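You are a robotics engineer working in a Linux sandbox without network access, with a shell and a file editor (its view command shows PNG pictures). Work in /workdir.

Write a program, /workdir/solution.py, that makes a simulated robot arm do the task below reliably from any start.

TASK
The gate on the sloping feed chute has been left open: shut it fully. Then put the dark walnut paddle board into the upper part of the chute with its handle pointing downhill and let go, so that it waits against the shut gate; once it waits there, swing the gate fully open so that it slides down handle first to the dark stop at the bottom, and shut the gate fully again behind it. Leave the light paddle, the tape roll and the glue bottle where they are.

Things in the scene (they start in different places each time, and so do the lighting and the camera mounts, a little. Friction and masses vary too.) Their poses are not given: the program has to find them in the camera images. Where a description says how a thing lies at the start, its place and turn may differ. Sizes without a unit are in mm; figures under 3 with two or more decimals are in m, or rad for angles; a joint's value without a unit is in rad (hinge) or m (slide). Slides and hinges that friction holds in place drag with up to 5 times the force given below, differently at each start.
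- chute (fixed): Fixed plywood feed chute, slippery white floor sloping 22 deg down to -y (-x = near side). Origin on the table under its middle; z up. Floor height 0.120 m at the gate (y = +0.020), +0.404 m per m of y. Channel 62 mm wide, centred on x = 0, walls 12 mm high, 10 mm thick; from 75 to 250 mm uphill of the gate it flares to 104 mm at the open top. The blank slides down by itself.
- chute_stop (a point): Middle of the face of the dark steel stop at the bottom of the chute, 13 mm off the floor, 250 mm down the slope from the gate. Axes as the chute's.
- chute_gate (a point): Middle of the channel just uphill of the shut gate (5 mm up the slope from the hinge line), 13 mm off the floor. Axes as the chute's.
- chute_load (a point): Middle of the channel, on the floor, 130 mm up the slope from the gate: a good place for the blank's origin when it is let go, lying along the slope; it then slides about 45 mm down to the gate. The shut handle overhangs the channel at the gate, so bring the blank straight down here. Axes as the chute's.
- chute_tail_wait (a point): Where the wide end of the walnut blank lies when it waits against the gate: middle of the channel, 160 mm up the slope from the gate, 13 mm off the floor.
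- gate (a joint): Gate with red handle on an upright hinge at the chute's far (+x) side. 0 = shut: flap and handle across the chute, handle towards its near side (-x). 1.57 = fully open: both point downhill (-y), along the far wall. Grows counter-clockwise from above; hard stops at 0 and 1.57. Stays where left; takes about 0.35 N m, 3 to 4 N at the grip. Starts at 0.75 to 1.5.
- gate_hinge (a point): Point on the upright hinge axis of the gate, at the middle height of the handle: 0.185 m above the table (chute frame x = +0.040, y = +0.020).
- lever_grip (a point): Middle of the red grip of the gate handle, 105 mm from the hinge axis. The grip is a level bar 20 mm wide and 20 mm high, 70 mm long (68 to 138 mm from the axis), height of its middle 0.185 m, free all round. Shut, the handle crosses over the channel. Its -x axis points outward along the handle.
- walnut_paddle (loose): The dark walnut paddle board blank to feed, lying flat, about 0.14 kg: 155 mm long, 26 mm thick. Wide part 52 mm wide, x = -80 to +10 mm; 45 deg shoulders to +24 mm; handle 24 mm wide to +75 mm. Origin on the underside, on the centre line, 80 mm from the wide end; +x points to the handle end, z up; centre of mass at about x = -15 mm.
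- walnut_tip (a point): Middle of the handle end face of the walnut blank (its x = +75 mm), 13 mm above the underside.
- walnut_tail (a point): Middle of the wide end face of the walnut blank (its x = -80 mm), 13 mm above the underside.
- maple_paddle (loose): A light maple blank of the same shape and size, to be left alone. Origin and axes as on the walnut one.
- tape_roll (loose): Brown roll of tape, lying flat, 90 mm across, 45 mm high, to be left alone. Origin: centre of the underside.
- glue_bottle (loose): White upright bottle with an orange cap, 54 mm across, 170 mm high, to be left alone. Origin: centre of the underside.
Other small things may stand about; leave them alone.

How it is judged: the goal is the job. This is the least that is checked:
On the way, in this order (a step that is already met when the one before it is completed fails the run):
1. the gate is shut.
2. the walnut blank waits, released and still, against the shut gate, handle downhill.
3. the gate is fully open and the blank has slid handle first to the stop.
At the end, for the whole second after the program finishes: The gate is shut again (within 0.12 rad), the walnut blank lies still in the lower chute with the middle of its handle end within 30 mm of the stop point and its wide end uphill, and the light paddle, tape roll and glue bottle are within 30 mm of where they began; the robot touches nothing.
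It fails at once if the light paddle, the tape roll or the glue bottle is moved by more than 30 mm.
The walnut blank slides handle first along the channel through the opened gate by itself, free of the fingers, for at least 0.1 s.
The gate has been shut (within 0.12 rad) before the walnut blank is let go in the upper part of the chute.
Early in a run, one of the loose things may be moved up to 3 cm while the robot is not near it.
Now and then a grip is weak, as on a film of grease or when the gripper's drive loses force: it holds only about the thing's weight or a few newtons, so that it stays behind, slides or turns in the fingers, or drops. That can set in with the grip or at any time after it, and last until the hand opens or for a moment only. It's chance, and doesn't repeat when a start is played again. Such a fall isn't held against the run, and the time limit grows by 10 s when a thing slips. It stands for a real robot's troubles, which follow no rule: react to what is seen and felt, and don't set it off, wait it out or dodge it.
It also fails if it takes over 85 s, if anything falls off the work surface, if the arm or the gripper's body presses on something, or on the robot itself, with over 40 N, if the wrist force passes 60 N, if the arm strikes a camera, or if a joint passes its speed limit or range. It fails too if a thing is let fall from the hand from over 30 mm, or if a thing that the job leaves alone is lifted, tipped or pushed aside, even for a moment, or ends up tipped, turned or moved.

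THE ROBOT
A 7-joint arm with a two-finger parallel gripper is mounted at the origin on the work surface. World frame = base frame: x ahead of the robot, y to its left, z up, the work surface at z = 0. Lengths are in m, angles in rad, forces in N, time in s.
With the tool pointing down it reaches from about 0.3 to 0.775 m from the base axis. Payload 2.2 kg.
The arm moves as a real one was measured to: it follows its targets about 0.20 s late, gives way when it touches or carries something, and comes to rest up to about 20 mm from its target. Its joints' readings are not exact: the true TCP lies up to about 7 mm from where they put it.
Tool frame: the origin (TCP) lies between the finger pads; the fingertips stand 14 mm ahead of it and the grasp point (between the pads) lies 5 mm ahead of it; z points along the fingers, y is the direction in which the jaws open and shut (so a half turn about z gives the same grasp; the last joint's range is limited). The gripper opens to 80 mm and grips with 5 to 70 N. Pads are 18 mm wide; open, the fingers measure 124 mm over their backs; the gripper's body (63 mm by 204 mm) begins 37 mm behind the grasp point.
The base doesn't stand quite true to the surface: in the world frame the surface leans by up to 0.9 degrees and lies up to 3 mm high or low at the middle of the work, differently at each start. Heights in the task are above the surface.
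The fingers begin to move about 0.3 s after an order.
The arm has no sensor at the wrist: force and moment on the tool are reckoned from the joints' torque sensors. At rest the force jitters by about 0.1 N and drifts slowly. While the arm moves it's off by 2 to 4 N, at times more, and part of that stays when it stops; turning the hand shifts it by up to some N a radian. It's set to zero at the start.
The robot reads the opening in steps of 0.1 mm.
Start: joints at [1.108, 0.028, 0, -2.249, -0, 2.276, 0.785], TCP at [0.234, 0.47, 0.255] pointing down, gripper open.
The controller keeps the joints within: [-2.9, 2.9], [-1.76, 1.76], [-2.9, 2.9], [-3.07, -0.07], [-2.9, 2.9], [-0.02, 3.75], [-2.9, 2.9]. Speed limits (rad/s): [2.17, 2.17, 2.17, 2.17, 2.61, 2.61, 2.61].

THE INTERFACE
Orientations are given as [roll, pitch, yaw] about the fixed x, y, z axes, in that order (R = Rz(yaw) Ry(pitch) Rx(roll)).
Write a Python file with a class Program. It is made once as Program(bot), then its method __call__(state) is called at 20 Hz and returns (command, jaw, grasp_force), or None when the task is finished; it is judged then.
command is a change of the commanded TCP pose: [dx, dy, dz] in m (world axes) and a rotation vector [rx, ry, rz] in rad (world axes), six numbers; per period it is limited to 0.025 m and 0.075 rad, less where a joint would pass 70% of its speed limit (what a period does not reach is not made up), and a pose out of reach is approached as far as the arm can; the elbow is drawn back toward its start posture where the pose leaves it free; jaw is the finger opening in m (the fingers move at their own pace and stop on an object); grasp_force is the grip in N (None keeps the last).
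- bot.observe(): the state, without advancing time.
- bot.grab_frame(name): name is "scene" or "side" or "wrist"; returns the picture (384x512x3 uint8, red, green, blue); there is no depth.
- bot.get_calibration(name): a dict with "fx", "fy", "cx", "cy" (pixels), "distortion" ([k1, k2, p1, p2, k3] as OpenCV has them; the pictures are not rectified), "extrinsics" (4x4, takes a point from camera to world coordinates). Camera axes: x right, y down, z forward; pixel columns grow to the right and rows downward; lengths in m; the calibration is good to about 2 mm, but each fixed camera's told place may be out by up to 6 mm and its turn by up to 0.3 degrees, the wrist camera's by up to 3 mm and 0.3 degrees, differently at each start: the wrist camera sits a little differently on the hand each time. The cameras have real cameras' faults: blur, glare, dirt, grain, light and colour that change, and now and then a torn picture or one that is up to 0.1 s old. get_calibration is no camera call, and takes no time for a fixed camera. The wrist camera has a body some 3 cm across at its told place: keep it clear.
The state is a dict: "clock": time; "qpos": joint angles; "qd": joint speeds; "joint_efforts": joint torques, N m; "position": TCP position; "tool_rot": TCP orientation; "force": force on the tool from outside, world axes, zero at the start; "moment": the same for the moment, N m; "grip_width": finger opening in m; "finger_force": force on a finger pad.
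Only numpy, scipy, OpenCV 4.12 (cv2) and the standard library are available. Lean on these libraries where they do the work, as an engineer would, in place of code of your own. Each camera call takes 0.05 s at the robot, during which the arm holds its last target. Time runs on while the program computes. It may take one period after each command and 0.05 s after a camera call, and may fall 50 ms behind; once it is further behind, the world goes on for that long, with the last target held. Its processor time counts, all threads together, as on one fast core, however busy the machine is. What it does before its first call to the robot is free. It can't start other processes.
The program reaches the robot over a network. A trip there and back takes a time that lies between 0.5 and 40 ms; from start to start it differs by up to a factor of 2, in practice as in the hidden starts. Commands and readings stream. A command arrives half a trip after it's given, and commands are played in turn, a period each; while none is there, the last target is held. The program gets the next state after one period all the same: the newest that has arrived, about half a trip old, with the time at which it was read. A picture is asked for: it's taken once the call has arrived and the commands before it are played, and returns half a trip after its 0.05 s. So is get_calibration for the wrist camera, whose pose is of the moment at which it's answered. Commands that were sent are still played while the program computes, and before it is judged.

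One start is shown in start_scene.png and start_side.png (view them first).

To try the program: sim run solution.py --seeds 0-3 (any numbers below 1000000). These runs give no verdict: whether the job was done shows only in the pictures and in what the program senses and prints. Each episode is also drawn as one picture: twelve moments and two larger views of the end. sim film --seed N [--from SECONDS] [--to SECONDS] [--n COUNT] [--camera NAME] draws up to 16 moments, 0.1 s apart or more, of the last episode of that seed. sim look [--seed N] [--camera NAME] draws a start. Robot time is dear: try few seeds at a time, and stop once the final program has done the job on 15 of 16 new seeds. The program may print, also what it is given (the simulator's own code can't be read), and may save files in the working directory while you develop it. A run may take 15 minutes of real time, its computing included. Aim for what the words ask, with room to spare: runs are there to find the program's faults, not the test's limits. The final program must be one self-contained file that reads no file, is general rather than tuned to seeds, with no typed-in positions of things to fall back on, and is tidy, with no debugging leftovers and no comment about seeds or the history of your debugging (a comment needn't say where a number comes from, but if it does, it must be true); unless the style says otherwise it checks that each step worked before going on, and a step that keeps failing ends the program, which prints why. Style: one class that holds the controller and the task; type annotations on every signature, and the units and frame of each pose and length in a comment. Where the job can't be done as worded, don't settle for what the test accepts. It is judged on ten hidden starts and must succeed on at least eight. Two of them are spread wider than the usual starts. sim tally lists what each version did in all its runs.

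View /workdir/start_scene.png

View /workdir/start_side.png

```bash
cd /workdir; ls -la; sim --help; sim run --help; sim look --help; sim film --help; nproc; python3 -c "import cv2, scipy, numpy; print(cv2.__version__, scipy.__version__, numpy.__version__)"; pip list 2>/dev/null
```

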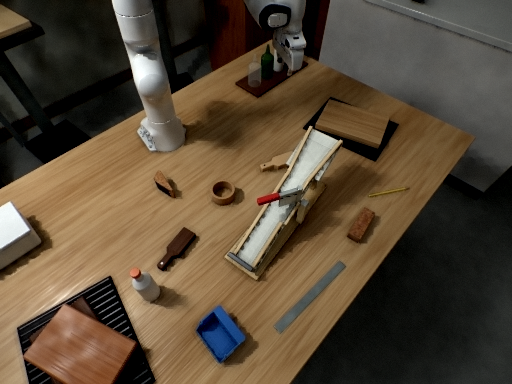

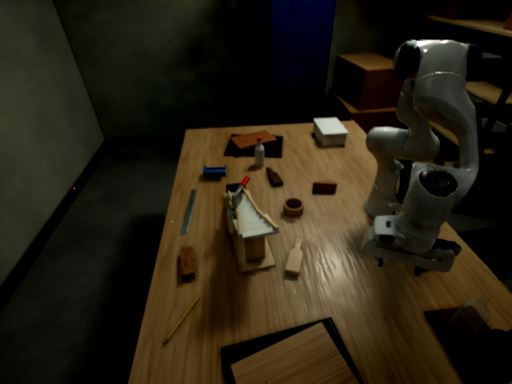

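```text
total 496
drwxr-xr-x  3 agent agent   4096 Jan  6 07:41 .
drwxr-xr-x 23 root  root    4096 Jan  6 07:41 ..
drwxr-xr-x  2 agent agent   4096 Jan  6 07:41 pics
-rw-r--r--  1 agent agent 292974 Jan  1  1970 start_scene.png
-rw-r--r--  1 agent agent 198159 Jan  1  1970 start_side.png
usage: sim [-h] {run,look,film,tally} ...

positional arguments:
  {run,look,film,tally}

options:
  -h, --help            show this help message and exit
usage: sim run [-h] [--seeds SEEDS] [--film] program

positional arguments:
  program

options:
  -h, --help     show this help message and exit
  --seeds SEEDS
  --film
usage: sim look [-h] [--seed SEED] [--camera CAMERA]

options:
  -h, --help       show this help message and exit
  --seed SEED
  --camera CAMERA
usage: sim film [-h] [--seed SEED] [--from START] [--to STOP] [--n N]
                [--camera CAMERA]

options:
  -h, --help       show this help message and exit
  --seed SEED
  --from START
  --to STOP
  --n N
  --camera CAMERA
4
4.12.0 1.16.1 2.3.5
```

```bash
cd /workdir; for s in 0 1 2 3 4 5; do for c in scene side wrist; do sim look --seed $s --camera $c; done; done; ls pics; sim tally
```

```text
picture: /workdir/pics/look_1.png
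picture: /workdir/pics/look_2.png
picture: /workdir/pics/look_3.png
picture: /workdir/pics/look_4.png
picture: /workdir/pics/look_5.png
picture: /workdir/pics/look_6.png
picture: /workdir/pics/look_7.png
picture: /workdir/pics/look_8.png
picture: /workdir/pics/look_9.png
picture: /workdir/pics/look_10.png
picture: /workdir/pics/look_11.png
picture: /workdir/pics/look_12.png
picture: /workdir/pics/look_13.png
picture: /workdir/pics/look_14.png
picture: /workdir/pics/look_15.png
picture: /workdir/pics/look_16.png
picture: /workdir/pics/look_17.png
picture: /workdir/pics/look_18.png
look_1.png
look_10.png
look_11.png
look_12.png
look_13.png
look_14.png
look_15.png
look_16.png
look_17.png
look_18.png
look_2.png
look_3.png
look_4.png
look_5.png
look_6.png
look_7.png
look_8.png
look_9.png
no runs yet
```

```bash
cd /workdir; cat > mont.py <<'E'
import cv2,sys,numpy as np
out=sys.argv[1]; cols=int(sys.argv[2]); ims=[cv2.imread(f) for f in sys.argv[3:]]
while len(ims)%cols: ims.append(np.zeros_like(ims[0]))
cv2.imwrite(out,np.vstack([np.hstack(ims[i:i+cols]) for i in range(0,len(ims),cols)]))
E
python3 mont.py m1.png 3 pics/look_{1..9}.png;python3 mont.py m2.png 3 pics/look_{10..18}.png
```

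View /workdir/m1.png

View /workdir/m2.png

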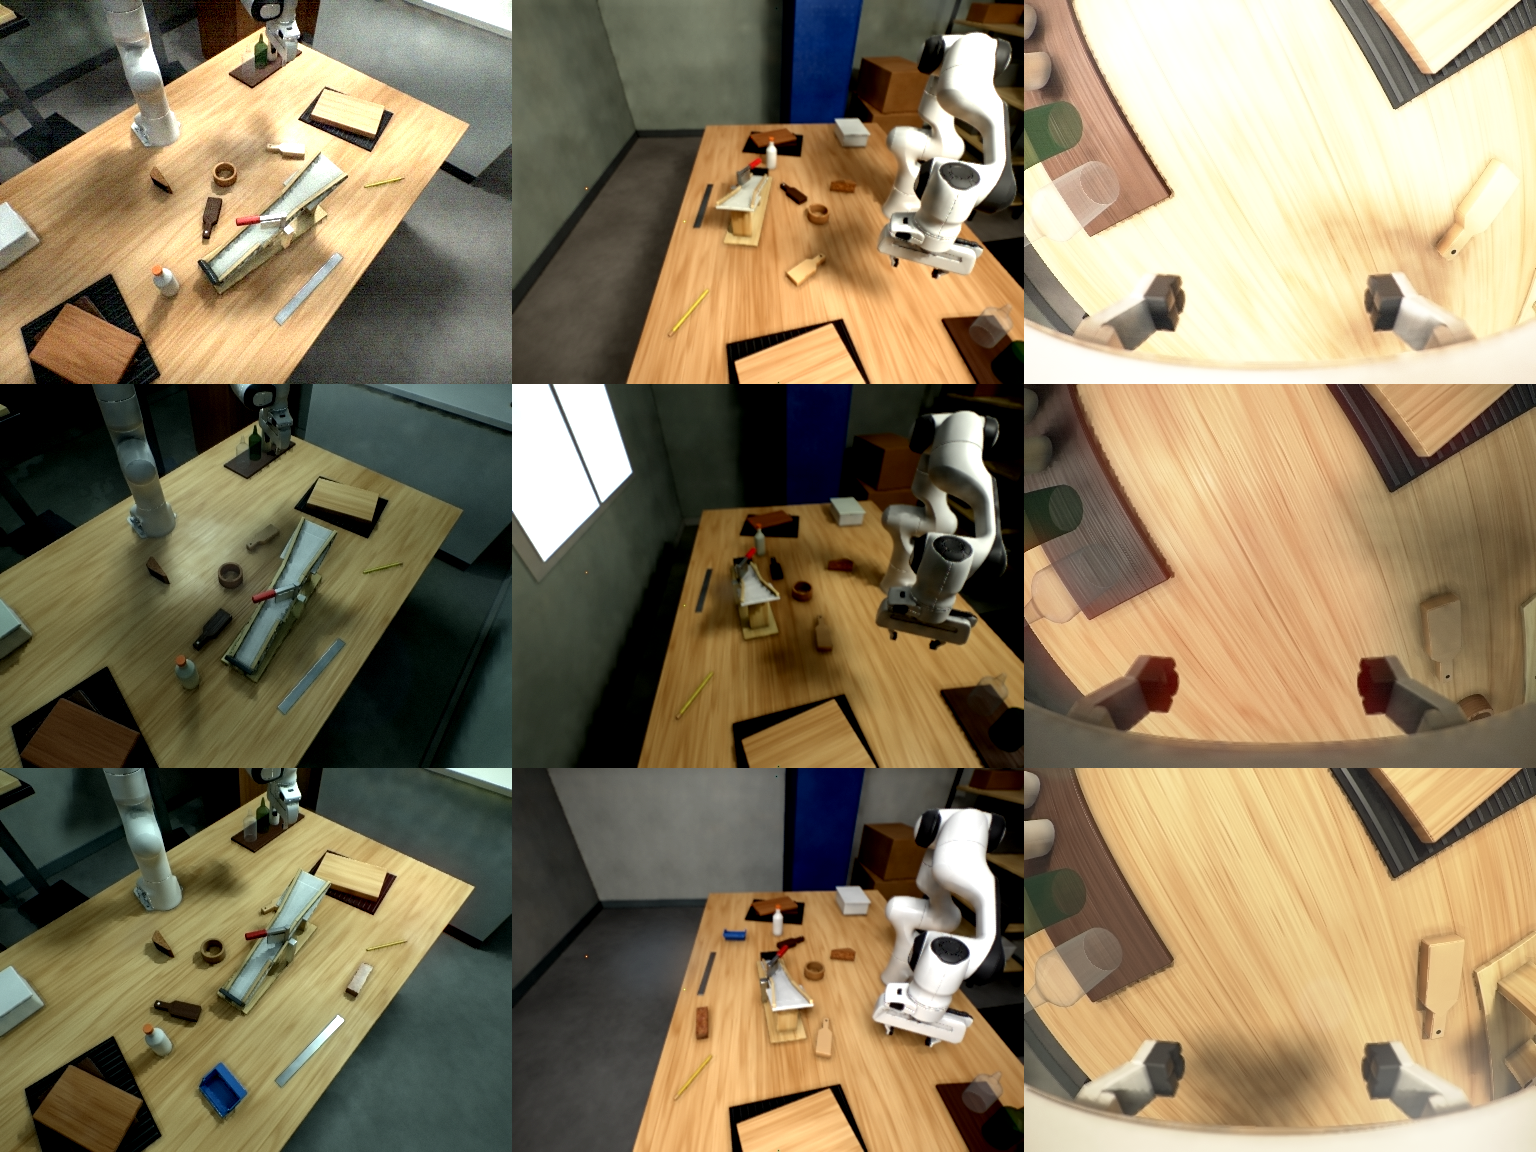

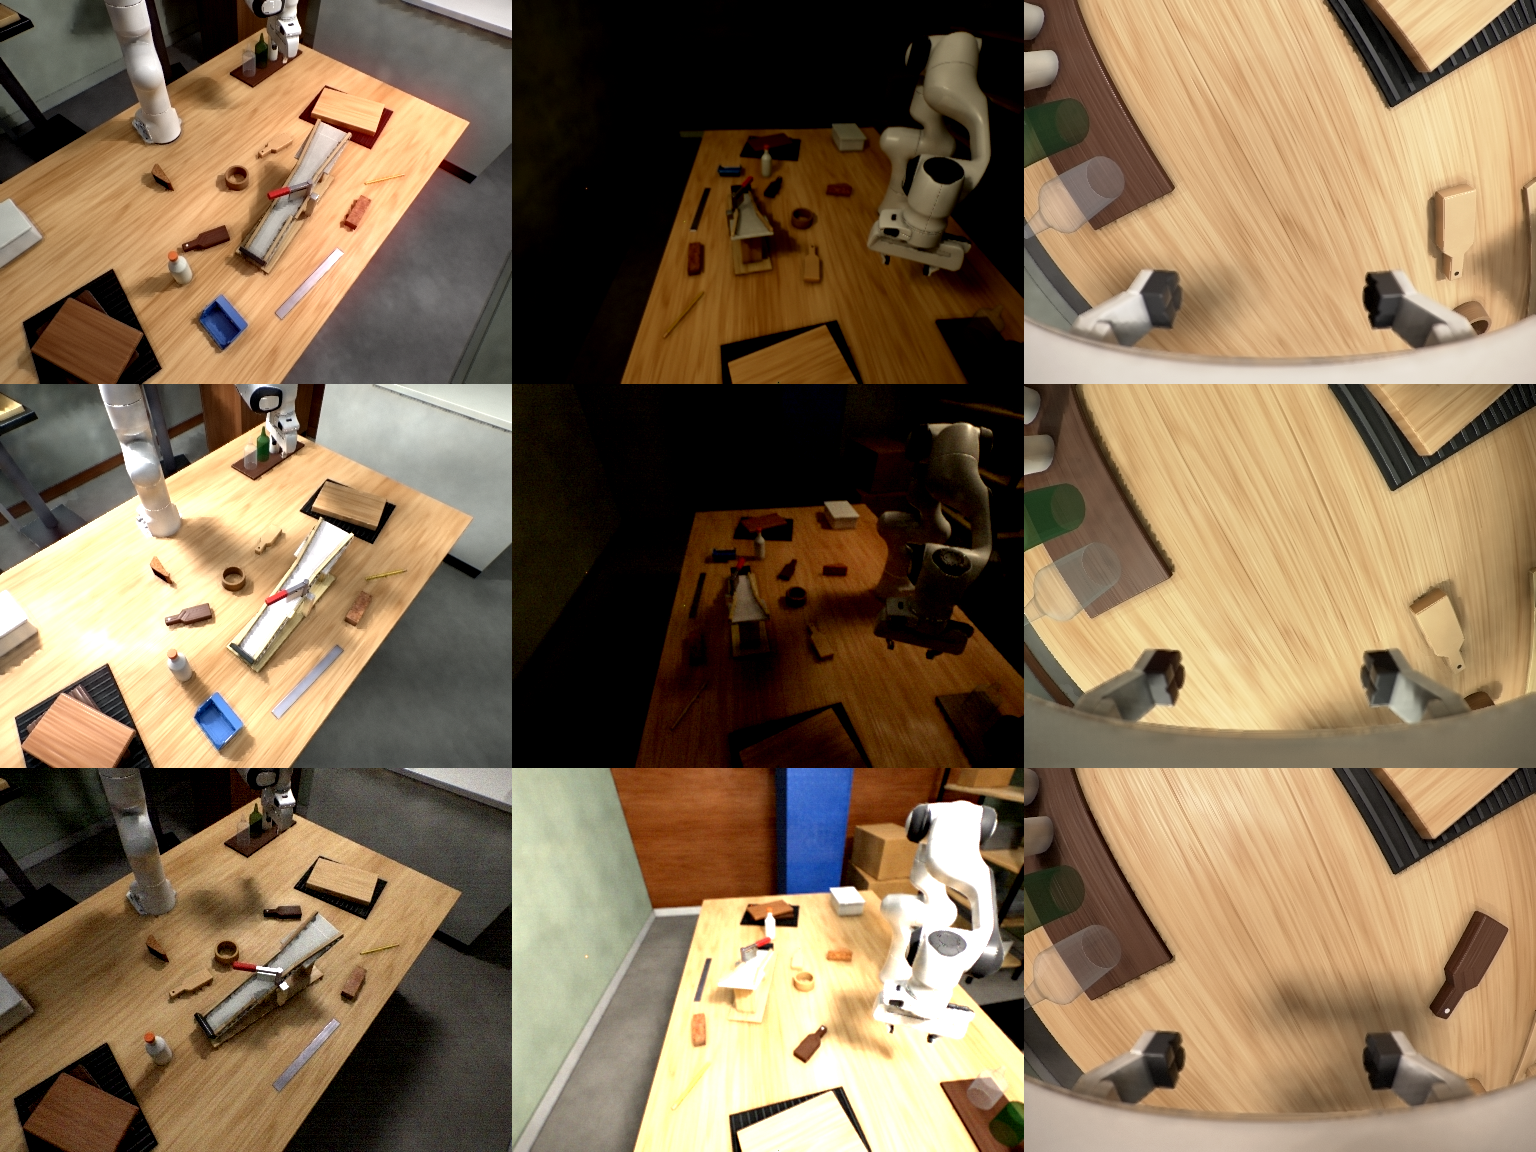

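```bash
cd /workdir; mkdir -p data; cat > explore.py <<'E'
import numpy as np, pickle, time, os
from scipy.spatial.transform import Rotation as Rot
def down(yaw): return Rot.from_euler('xyz',[np.pi,0,yaw]).as_matrix()
class Program:
    def __init__(s,bot):
        s.bot=bot; s.st=bot.observe(); s.log=[]; s.fr=[]
        s.p=np.array(s.st['position']); s.R=Rot.from_euler('xyz',s.st['tool_rot']).as_matrix()
        print({k:(np.round(v,3)) for k,v in s.st.items()})
        s.g=s.run(); s.jaw=0.08
    def snap(s,n):
        im=s.bot.grab_frame(n); c=s.bot.get_calibration(n); s.fr.append((n,im,c,s.bot.observe()))
    def move(s,p,R,T,hold=20):
        p0,R0=s.p.copy(),s.R.copy(); rv=Rot.from_matrix(R@R0.T).as_rotvec(); n=int(T*20); u0=0
        for i in range(1,n+1):
            t=i/n; u=t*t*(3-2*t)
            s.p=p0+(p-p0)*u; s.R=Rot.from_rotvec(rv*u).as_matrix()@R0
            yield np.r_[(p-p0)*(u-u0),rv*(u-u0)]; u0=u
        for i in range(hold): yield np.zeros(6)
    def run(s):
        for n in ['scene','side','wrist']:
            s.snap(n); print(n,s.fr[-1][2])
        for p,y,T in [([.42,.15,.40],0,2),([.52,.0,.40],0,1.2),([.42,-.15,.36],0,1.2),([.42,-.15,.25],0,1)]:
            yield from s.move(np.array(p),down(y),T)
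            s.snap('wrist'); s.snap('scene')
            print(p,s.st['position'],s.st['tool_rot'],s.st['force'],s.st['qpos'])
        s.jaw=0.0
        for i in range(30): yield np.zeros(6)
        s.snap('wrist')
        pickle.dump((s.fr,s.log),open('/workdir/data/ex_%d.pkl'%len(os.listdir('/workdir/data')),'wb'))
    def __call__(s,st):
        s.st=st; s.log.append((st,s.p.copy(),s.R.copy()))
        c=next(s.g,None)
        return None if c is None else (c,s.jaw,20)
E
time sim run explore.py --seeds 0; ls data
```

```text
seed 0: ran (13.02 s)
  peaks (forces smoothed over 0.04 s; joint_speed as a share of its limit): {'wrist_N': 0.88, 'joint_speed': 0.2}
  printed:
    {'clock': np.float64(0.0), 'qpos': array([ 1.108,  0.03 ,  0.   , -2.254, -0.   ,  2.276,  0.785]), 'qd': array([-0.002, -0.   , -0.001,  0.   ,  0.001,  0.003,  0.   ]), 'joint_efforts': array([ -0.147, -30.114,  -0.072,  21.776,   0.471,   2.55 ,   0.035]), 'position': array([0.233, 0.468, 0.251]), 'tool_rot': array([-3.142,  0.008,  1.108]), 'force': array([0., 0., 0.]), 'moment': array([-0.002, -0.001, -0.003]), 'finger_force': np.float64(0.0), 'grip_width': np.float64(0.081)}
    scene {'fx': 304.576, 'fy': 304.272, 'cx': 250.17199999999997, 'cy': 190.57999999999998, 'distortion': array([0., 0., 0., 0., 0.]), 'extrinsics': array([[ 0.74112897,  0.5574406 , -0.37414947,  0.89716215],
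           [ 0.67133258, -0.61006303,  0.42087489, -0.44309055],
           [ 0.00635799, -0.5631013 , -0.82636342,  0.95482032],
           [ 0.        ,  0.        ,  0.        ,  1.        ]])}
    side {'fx': 281.73333333333335, 'fy': 281.73333333333335, 'cx': 262.73733333333337, 'cy': 185.8093333333333, 'distortion': array([0., 0., 0., 0., 0.]), 'extrinsics': array([[-0.99753567,  0.02605963, -0.06514202,  0.61219936],
           [ 0.06778049,  0.59774641, -0.79881477,  0.87800256],
           [ 0.01812159, -0.80126158, -0.5980397 ,  0.81588766],
           [ 0.        ,  0.        ,  0.        ,  1.        ]])}
    wrist {'fx': 272.88000000000005, 'fy': 270.40000000000003, 'cx': 255.5, 'cy': 191.5, 'distortion': array([-0.18284,  0.02   ,  0.     ,  0.     ,  0.     ]), 'extrinsics': array([[ 8.94689461e-01, -4.15534573e-01, -1.63895656e-01,
             2.71434628e-01],
           [-4.46688220e-01, -8.31768166e-01, -3.29592707e-01,
             5.36093680e-01],
           [ 6.33975301e-04,  3.68093381e-01, -9.29788611e-01,
             3.28950158e-01],
           [ 0.00000000e+00,  0.00000000e+00,  0.00000000e+00,
             1.00000000e+00]])}
    [0.42, 0.15, 0.4] [0.41869339 0.14979277 0.39593245] [ 3.13811857 -0.01391354  0.01075976] [ 4.58003197 -3.26625825 -1.93073113] [ 0.53005853 -0.36592626 -0.16320666 -2.28904195 -0.07116303  1.93848087
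      1.17703115]
    [0.52, 0.0, 0.4] [0.51632289 0.00102764 0.39563925] [ 3.12549207 -0.0111114  -0.00933549] [ 2.23988782 -3.84139542 -1.14153431] [ 0.2229606  -0.14334012 -0.2043825  -2.06854455 -0.04867571  1.93838452
      0.83254791]
    [0.42, -0.15, 0.36] [ 0.42073878 -0.14817235  0.35791007] [ 3.13690566  0.02222154 -0.01016458] [ 4.89347182 -1.92877432 -0.95480477] [-0.12171097 -0.32086612 -0.19633551 -2.33745093 -0.07985507  2.00121751
      0.52195975]
    [0.42, -0.15, 0.25] [ 0.41738742 -0.14711358  0.24951146] [ 3.13357184  0.0180908  -0.00667989] [ 2.66415768 -4.24450104  0.46768773] [-0.22910432 -0.19190651 -0.10597763 -2.51495843 -0.04539695  2.30901922
      0.48980777]
seed 0 drawn, picture: /workdir/pics/film_1_0.png
1 run
ex_0.pkl

real	0m14.354s
user	0m0.032s
sys	0m0.005s
```

```bash
cd /workdir; cat > show.py <<'E'
import pickle,sys,cv2,numpy as np
from scipy.spatial.transform import Rotation as Rot
np.set_printoptions(precision=4,suppress=True,linewidth=160)
fr,log=pickle.load(open(sys.argv[1],'rb'))
ims=[]
for n,im,c,st in fr:
    if n=='wrist':
        T=np.eye(4);T[:3,:3]=Rot.from_euler('xyz',st['tool_rot']).as_matrix();T[:3,3]=st['position']
        print((np.linalg.inv(T)@c['extrinsics'])[:3].ravel())
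        ims.append(im[...,::-1])
cv2.imwrite('m1.png',np.vstack([np.hstack(ims[:3]),np.hstack(ims[3:6])]))
for st,p,R in log[::3]:
    print(round(st['clock'],3),p,(st['position']-p)*1000,Rot.from_matrix(Rot.from_euler('xyz',st['tool_rot']).as_matrix()@R.T).as_rotvec(),st['force'].round(1),st['grip_width'].round(4))
E
python3 show.py data/ex_0.pkl
```

View /workdir/m1.png

```text
[-0.0003 -0.9326 -0.3609  0.0776  1.     -0.0005  0.0005  0.0035 -0.0006 -0.3609  0.9326 -0.0782]
[-0.0003 -0.9326 -0.3609  0.0776  1.     -0.0005  0.0005  0.0035 -0.0006 -0.3609  0.9326 -0.0782]
[-0.0002 -0.9326 -0.3609  0.0776  1.     -0.0005  0.0005  0.0035 -0.0007 -0.3609  0.9326 -0.0781]
[-0.0003 -0.9326 -0.3609  0.0776  1.     -0.0005  0.0003  0.0036 -0.0005 -0.3609  0.9326 -0.0782]
[-0.0002 -0.9326 -0.3609  0.0776  1.     -0.0004  0.0005  0.0035 -0.0006 -0.3609  0.9326 -0.0782]
[-0.0003 -0.9326 -0.3609  0.0776  1.     -0.0005  0.0005  0.0036 -0.0006 -0.3609  0.9326 -0.0782]
Traceback (most recent call last):
  File "/workdir/show.py", line 13, in <module>
    print(round(st['clock'],3),p,(st['position']-p)*1000,Rot.from_matrix(Rot.from_euler('xyz',st['tool_rot']).as_matrix()@R.T).as_rotvec(),st['force'].round(1),st['grip_width'].round(4))
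                                                                                                                                                                ^^^^^^^^^^^^^^^^^^^^^^
AttributeError: 'float' object has no attribute 'round'
```

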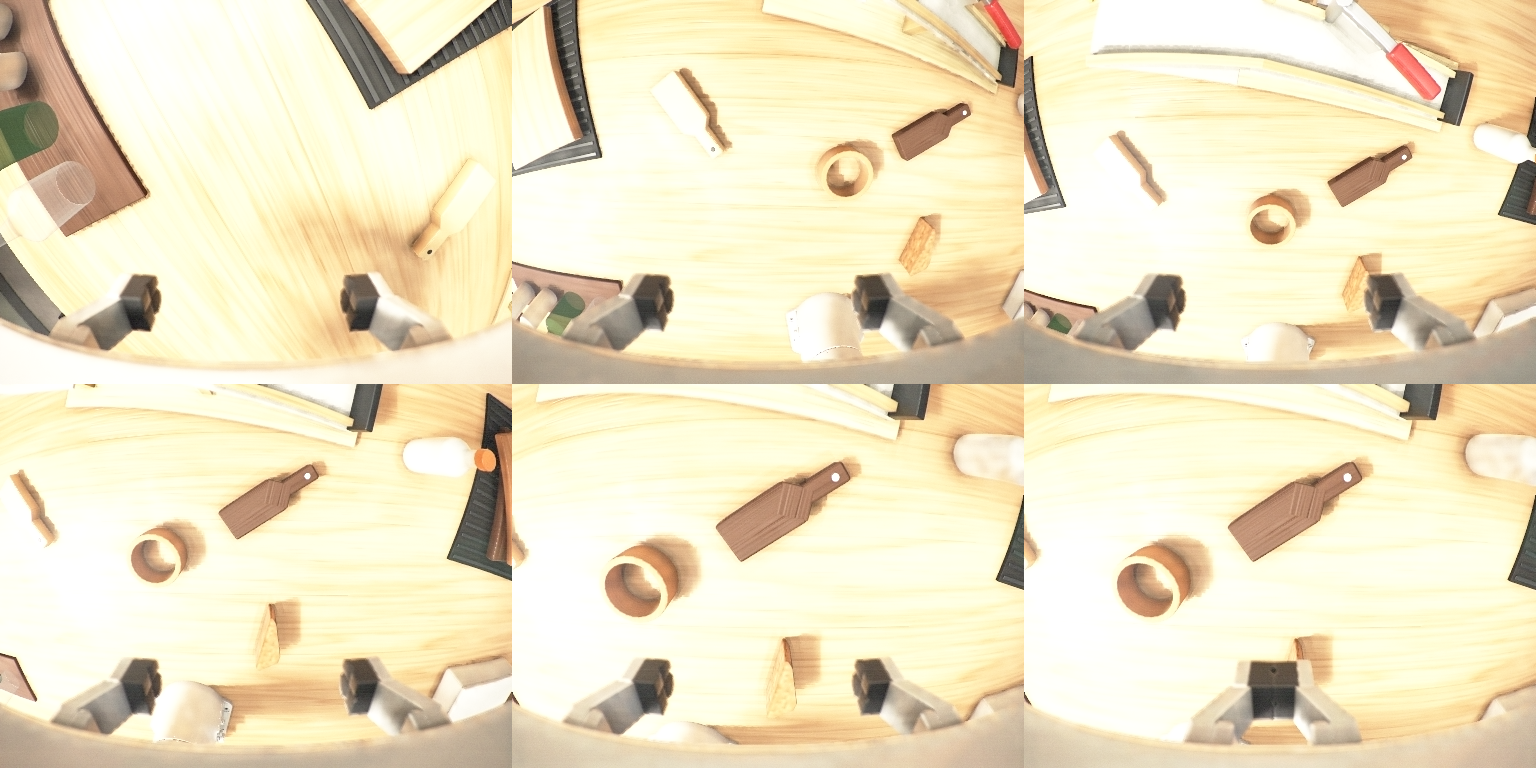

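```bash
cd /workdir; sed -i "s/st\['grip_width'\].round(4)/st['grip_width']/" show.py; python3 show.py data/ex_0.pkl | tail -n +7
cat > common.py <<'E'
import numpy as np,cv2,pickle
np.set_printoptions(precision=4,suppress=True,linewidth=160)
def K(c): return np.array([[c['fx'],0,c['cx']],[0,c['fy'],c['cy']],[0,0,1]])
def proj(c,P):
    E=np.linalg.inv(c['extrinsics']); q=np.asarray(P,float).reshape(-1,3)@E[:3,:3].T+E[:3,3]
    return cv2.projectPoints(q,np.zeros(3),np.zeros(3),K(c),c['distortion'])[0].reshape(-1,2)
def back(c,uv,z):
    n=cv2.undistortPointsIter(np.asarray(uv,float).reshape(-1,1,2),K(c),c['distortion'],None,None,(3,30,1e-6)).reshape(-1,2)
    d=np.c_[n,np.ones(len(n))]@c['extrinsics'][:3,:3].T; o=c['extrinsics'][:3,3]
    return o+d*((z-o[2])/d[:,2])[:,None]
E
python3 -c "
from common import *
fr,_=pickle.load(open('data/ex_0.pkl','rb'))
c=fr[0][2]
print(back(c,[[248,221],[268,201],[264,212],[257,167],[280,194],[281,212],[245,197]],.185))
print(back(c,[[212,216],[212,244],[177,242],[205,239],[190,231],[282,145],[286,150]],.02))
"
```

```text
0.0 [0.2333 0.4677 0.2514] [0. 0. 0.] [0. 0. 0.] [0. 0. 0.] 0.080512
0.35 [0.2363 0.4626 0.2538] [-2.99    5.1011 -2.3686] [-0.      0.0001  0.0178] [-0.1 -0.3 -0. ] 0.080512
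0.5 [0.2447 0.4484 0.2604] [-9.6652 18.3282 -9.146 ] [-0.0005  0.0005  0.0625] [-0.8 -0.2 -1.6] 0.080512
0.65 [0.2574 0.4267 0.2706] [-13.6559  32.9854 -18.4118] [-0.0009  0.0007  0.1029] [-0.7  1.9  0.3] 0.079968
0.8 [0.2736 0.3991 0.2835] [-15.212   43.5466 -24.6844] [-0.0023  0.0025  0.1324] [-0.1  1.2 -1.8] 0.079968
0.95 [0.2924 0.3672 0.2984] [-16.2144  50.2241 -26.7774] [-0.0015  0.0061  0.1528] [-0.4  0.6 -0.9] 0.079968
1.1 [0.3127 0.3326 0.3146] [-17.0451  53.6021 -26.8211] [0.0004 0.0083 0.1666] [ 0.8  0.8 -1.6] 0.079968
1.25 [0.3337 0.2969 0.3313] [-17.4137  53.9709 -26.2698] [0.001  0.008  0.1738] [ 1.1 -1.6  0.5] 0.079968
1.4 [0.3543 0.2618 0.3477] [-17.3706  51.9651 -25.2775] [0.0021 0.0071 0.1739] [ 1.4  1.5 -1. ] 0.079968
1.55 [0.3737 0.2289 0.3631] [-17.0334  47.9034 -23.9465] [0.0043 0.0055 0.1666] [ 2.4 -0.1 -1.5] 0.079968
1.7 [0.3908 0.1996 0.3768] [-17.5073  41.2215 -23.8877] [0.0073 0.0037 0.1524] [ 1.2 -2.5 -0.7] 0.079968
1.85 [0.4049 0.1758 0.3879] [-16.5831  33.5389 -21.9699] [0.0102 0.0015 0.1306] [ 3.6 -3.1 -1. ] 0.079968
2.0 [0.4148 0.1589 0.3958] [-13.2346  25.0339 -17.9269] [ 0.0124 -0.0009  0.1014] [ 1.4 -1.8 -2.7] 0.079968
2.15 [0.4197 0.1506 0.3997] [ -7.9923  14.8424 -12.7474] [ 0.0136 -0.0027  0.0645] [ 2.6 -1.7 -1. ] 0.079968
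2.3 [0.42 0.15 0.4 ] [-2.7402  4.4579 -7.3396] [ 0.014  -0.0046  0.0288] [ 2.1 -1.3 -0.7] 0.079968
2.45 [0.42 0.15 0.4 ] [-1.0513  0.7605 -5.7288] [ 0.0136 -0.0053  0.0167] [ 2.6 -2.6 -1.4] 0.079968
2.6 [0.42 0.15 0.4 ] [-1.2803  0.8793 -5.4081] [ 0.0103 -0.0067  0.0152] [ 3.7 -2.8 -1.8] 0.079968
2.75 [0.42 0.15 0.4 ] [-1.5119  1.1074 -5.0083] [ 0.0065 -0.0087  0.0152] [ 3.2 -3.2 -1.8] 0.079968
2.9 [0.42 0.15 0.4 ] [-1.4767  0.707  -4.6614] [ 0.0029 -0.0106  0.0138] [ 3.7 -3.3 -1.4] 0.079968
3.05 [0.42 0.15 0.4 ] [-1.3692  0.185  -4.3364] [-0.0003 -0.0123  0.0121] [ 5.2 -2.3 -2. ] 0.079968
3.2 [0.42 0.15 0.4 ] [-1.3066 -0.2072 -4.0675] [-0.0034 -0.0139  0.0107] [ 4.6 -3.3 -1.9] 0.079968
3.492 [0.4243 0.1436 0.4   ] [-5.4546  5.6685 -3.886 ] [-0.0074 -0.0157  0.0088] [ 2.1 -2.2 -0.5] 0.079968
3.642 [0.4356 0.1266 0.4   ] [-15.352   19.0792  -4.2834] [-0.0084 -0.015   0.0008] [ 2.8 -3.1 -2.8] 0.079968
3.792 [0.4516 0.1025 0.4   ] [-24.881   31.1057  -4.243 ] [-0.0093 -0.0144 -0.0058] [ 2.1 -2.8 -0.8] 0.079968
3.942 [0.47  0.075 0.4  ] [-30.3565  36.8811  -3.779 ] [-0.0065 -0.0128 -0.0093] [ 1.8 -2.4 -1.5] 0.079968
4.092 [0.4884 0.0475 0.4   ] [-32.0244  36.4858  -3.4253] [-0.0035 -0.011  -0.012 ] [ 2.7 -1.5 -1.2] 0.079968
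4.242 [0.5044 0.0234 0.4   ] [-30.4298  31.7748  -3.3308] [-0.0046 -0.0103 -0.013 ] [ 3.2 -4.4 -0. ] 0.079968
4.392 [0.5157 0.0064 0.4   ] [-25.2595  23.0716  -3.5334] [-0.0101 -0.0104 -0.0125] [ 2.6 -2.8 -1.5] 0.079968
4.542 [0.52 0.   0.4 ] [-16.0958  10.7868  -4.0961] [-0.0136 -0.0102 -0.0119] [ 3.1 -2.3 -0.7] 0.079968
4.692 [0.52 0.   0.4 ] [-7.6196  1.4004 -5.019 ] [-0.0149 -0.0093 -0.0117] [ 3.2 -2.6 -0.4] 0.079968
4.842 [0.52 0.   0.4 ] [-4.3338 -0.2874 -5.5894] [-0.0152 -0.0087 -0.0109] [ 2.8 -3.2 -1. ] 0.079968
4.992 [0.52 0.   0.4 ] [-3.6637  0.8249 -5.1752] [-0.0158 -0.0096 -0.0097] [ 1.9 -2.9 -2. ] 0.079968
5.142 [0.52 0.   0.4 ] [-3.5964  1.3739 -4.7565] [-0.016  -0.0105 -0.0092] [ 2.2 -3.7 -1.6] 0.079968
5.292 [0.52 0.   0.4 ] [-3.6286  1.229  -4.546 ] [-0.0161 -0.0108 -0.0093] [ 2.  -3.8 -0.7] 0.079968
5.442 [0.52 0.   0.4 ] [-3.6638  1.0578 -4.3748] [-0.0161 -0.0111 -0.0094] [ 2.1 -3.9 -0.9] 0.079968
5.733 [ 0.5195 -0.0008  0.3998] [-3.1811  1.7671 -4.2018] [-0.0164 -0.0109 -0.0094] [ 2.5 -4.1 -0.8] 0.079968
5.883 [ 0.5126 -0.0111  0.397 ] [ 3.7352 11.509  -1.4492] [-0.0168 -0.0109 -0.0093] [ 3.3 -3.2 -1. ] 0.079968
6.033 [ 0.4994 -0.0308  0.3918] [16.38   24.7863  3.1619] [-0.0172 -0.0088 -0.0094] [ 3.4 -0.8 -0.9] 0.079968
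6.183 [ 0.4824 -0.0564  0.385 ] [27.7979 34.0422  4.2845] [-0.0161  0.0041 -0.0111] [ 4.4 -2.6 -1.3] 0.079968
6.333 [ 0.4638 -0.0844  0.3775] [32.4622 37.8689  4.5821] [-0.0087  0.0209 -0.0147] [ 4.7 -2.3 -1.7] 0.079968
6.483 [ 0.4459 -0.1111  0.3704] [31.944  35.8739  5.7832] [ 0.0006  0.0278 -0.0186] [ 3.4 -3.4  0. ] 0.079968
6.633 [ 0.4312 -0.1332  0.3645] [27.1516 29.4549  5.6221] [ 0.0051  0.0277 -0.0206] [ 3.1 -2.6 -1. ] 0.079968
6.783 [ 0.422  -0.147   0.3608] [18.8497 20.0884  3.4139] [ 0.0087  0.0259 -0.0209] [ 1.3 -4.6 -0.4] 0.079968
6.933 [ 0.42 -0.15  0.36] [ 8.2463  8.1079 -0.2521] [ 0.0119  0.0234 -0.0202] [ 2.9 -3.3 -1. ] 0.079968
7.083 [ 0.42 -0.15  0.36] [ 2.6025  2.5847 -2.2131] [ 0.0144  0.0206 -0.0188] [ 2.4 -2.8 -1. ] 0.079968
7.233 [ 0.42 -0.15  0.36] [ 1.6729  2.4603 -2.6235] [ 0.0124  0.0197 -0.0162] [ 3.7 -1.2 -1. ] 0.079968
7.383 [ 0.42 -0.15  0.36] [ 1.7884  3.3252 -2.5373] [ 0.008   0.02   -0.0136] [ 3.8 -3.4 -1.3] 0.079968
7.533 [ 0.42 -0.15  0.36] [ 1.5596  3.1858 -2.3956] [ 0.0039  0.0207 -0.0122] [ 5.1 -2.8 -1.2] 0.079968
7.683 [ 0.42 -0.15  0.36] [ 1.1765  2.5175 -2.2479] [ 0.0001  0.0213 -0.0113] [ 4.9 -1.8 -1.6] 0.079968
7.833 [ 0.42 -0.15  0.36] [ 0.8355  1.9632 -2.1215] [-0.0034  0.022  -0.0104] [ 4.9 -1.7 -1.3] 0.079968
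8.117 [ 0.42   -0.15    0.3569] [0.4073 1.3786 1.0878] [-0.0086  0.0231 -0.0091] [ 4.9 -1.8 -0.9] 0.079968
8.267 [ 0.42   -0.15    0.3428] [ 0.3263  1.3755 13.747 ] [-0.0095  0.0212 -0.0087] [ 2.7 -2.8  0.1] 0.079968
8.417 [ 0.42   -0.15    0.3213] [-0.6944  1.9254 26.9791] [-0.0097  0.016  -0.0081] [ 1.5 -3.2  0.4] 0.079968
8.567 [ 0.42   -0.15    0.2968] [-1.9361  2.4787 33.81  ] [-0.0096  0.0124 -0.0075] [ 3.2 -3.4  0.2] 0.079968
8.717 [ 0.42   -0.15    0.2738] [-2.583   2.8489 32.7126] [-0.0092  0.0126 -0.0069] [ 4.2 -3.9 -0.9] 0.079968
8.867 [ 0.42   -0.15    0.2567] [-2.9653  3.1283 25.1446] [-0.0087  0.0144 -0.0064] [ 2.8 -2.6 -1.5] 0.079968
9.017 [ 0.42 -0.15  0.25] [-3.2698  3.2719 11.908 ] [-0.0081  0.0169 -0.0062] [ 0.7 -3.6 -2.6] 0.079968
9.167 [ 0.42 -0.15  0.25] [-3.2657  3.1782  0.9509] [-0.0078  0.0198 -0.0062] [ 3.4 -2.2 -1. ] 0.079968
9.317 [ 0.42 -0.15  0.25] [-2.8401  2.9917 -0.8672] [-0.0079  0.0197 -0.0064] [ 2.7 -2.7  1.5] 0.079968
9.467 [ 0.42 -0.15  0.25] [-2.6587  2.8817 -0.6952] [-0.008   0.0186 -0.0066] [ 3.  -3.   0.1] 0.079968
9.617 [ 0.42 -0.15  0.25] [-2.641   2.8673 -0.6371] [-0.008   0.0184 -0.0066] [ 3.  -3.2 -0. ] 0.079968
9.767 [ 0.42 -0.15  0.25] [-2.6205  2.8645 -0.5702] [-0.008   0.0182 -0.0066] [ 2.8 -3.7  0.1] 0.079968
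9.917 [ 0.42 -0.15  0.25] [-2.6153  2.8641 -0.5133] [-0.008   0.0181 -0.0066] [ 3.1 -3.9  0.6] 0.079968
10.2 [ 0.42 -0.15  0.25] [-2.6063  2.858  -0.4271] [-0.008   0.018  -0.0066] [ 3.  -3.9  0.5] 0.079968
10.35 [ 0.42 -0.15  0.25] [-2.6142  2.8387 -0.4201] [-0.008   0.018  -0.0067] [ 3.  -4.2  0.6] 0.079968
10.5 [ 0.42 -0.15  0.25] [-2.5988  2.8747 -0.3834] [-0.0079  0.0179 -0.0066] [ 3.1 -3.6  0.5] 0.078336
10.65 [ 0.42 -0.15  0.25] [-2.6011  2.9026 -0.3502] [-0.0079  0.0179 -0.0066] [ 3.2 -3.8  0.6] 0.065144
10.8 [ 0.42 -0.15  0.25] [-2.5982  2.8875 -0.3232] [-0.0079  0.0178 -0.0066] [ 3.1 -3.6  0.7] 0.050184
10.95 [ 0.42 -0.15  0.25] [-2.5915  2.8659 -0.2818] [-0.0079  0.0177 -0.0066] [ 3.1 -3.5  0.7] 0.035224
11.1 [ 0.42 -0.15  0.25] [-2.5832  2.88   -0.2624] [-0.0079  0.0177 -0.0066] [ 3.  -3.7  0.5] 0.020128
11.25 [ 0.42 -0.15  0.25] [-2.576   2.8928 -0.2363] [-0.0079  0.0177 -0.0066] [ 2.8 -3.7  0.3] 0.005168
11.4 [ 0.42 -0.15  0.25] [-2.5867  2.8694 -0.2098] [-0.0079  0.0176 -0.0066] [ 2.5 -3.7  0.2] 0.000408
11.55 [ 0.42 -0.15  0.25] [-2.5809  2.8682 -0.1913] [-0.0078  0.0176 -0.0066] [ 2.7 -3.5  0.1] 0.000408
[[ 0.6149 -0.1334  0.185 ]
 [ 0.6133 -0.043   0.185 ]
 [ 0.6293 -0.0799  0.185 ]
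 [ 0.503   0.0322  0.185 ]
 [ 0.624   0.0008  0.185 ]
 [ 0.666  -0.0464  0.185 ]
 [ 0.5528 -0.0789  0.185 ]]
[[ 0.4475 -0.1375  0.02  ]
 [ 0.5245 -0.2113  0.02  ]
 [ 0.4333 -0.2846  0.02  ]
 [ 0.4941 -0.2145  0.02  ]
 [ 0.4346 -0.2284  0.02  ]
 [ 0.4177  0.2913  0.02  ]
 [ 0.4471  0.2808  0.02  ]]
```

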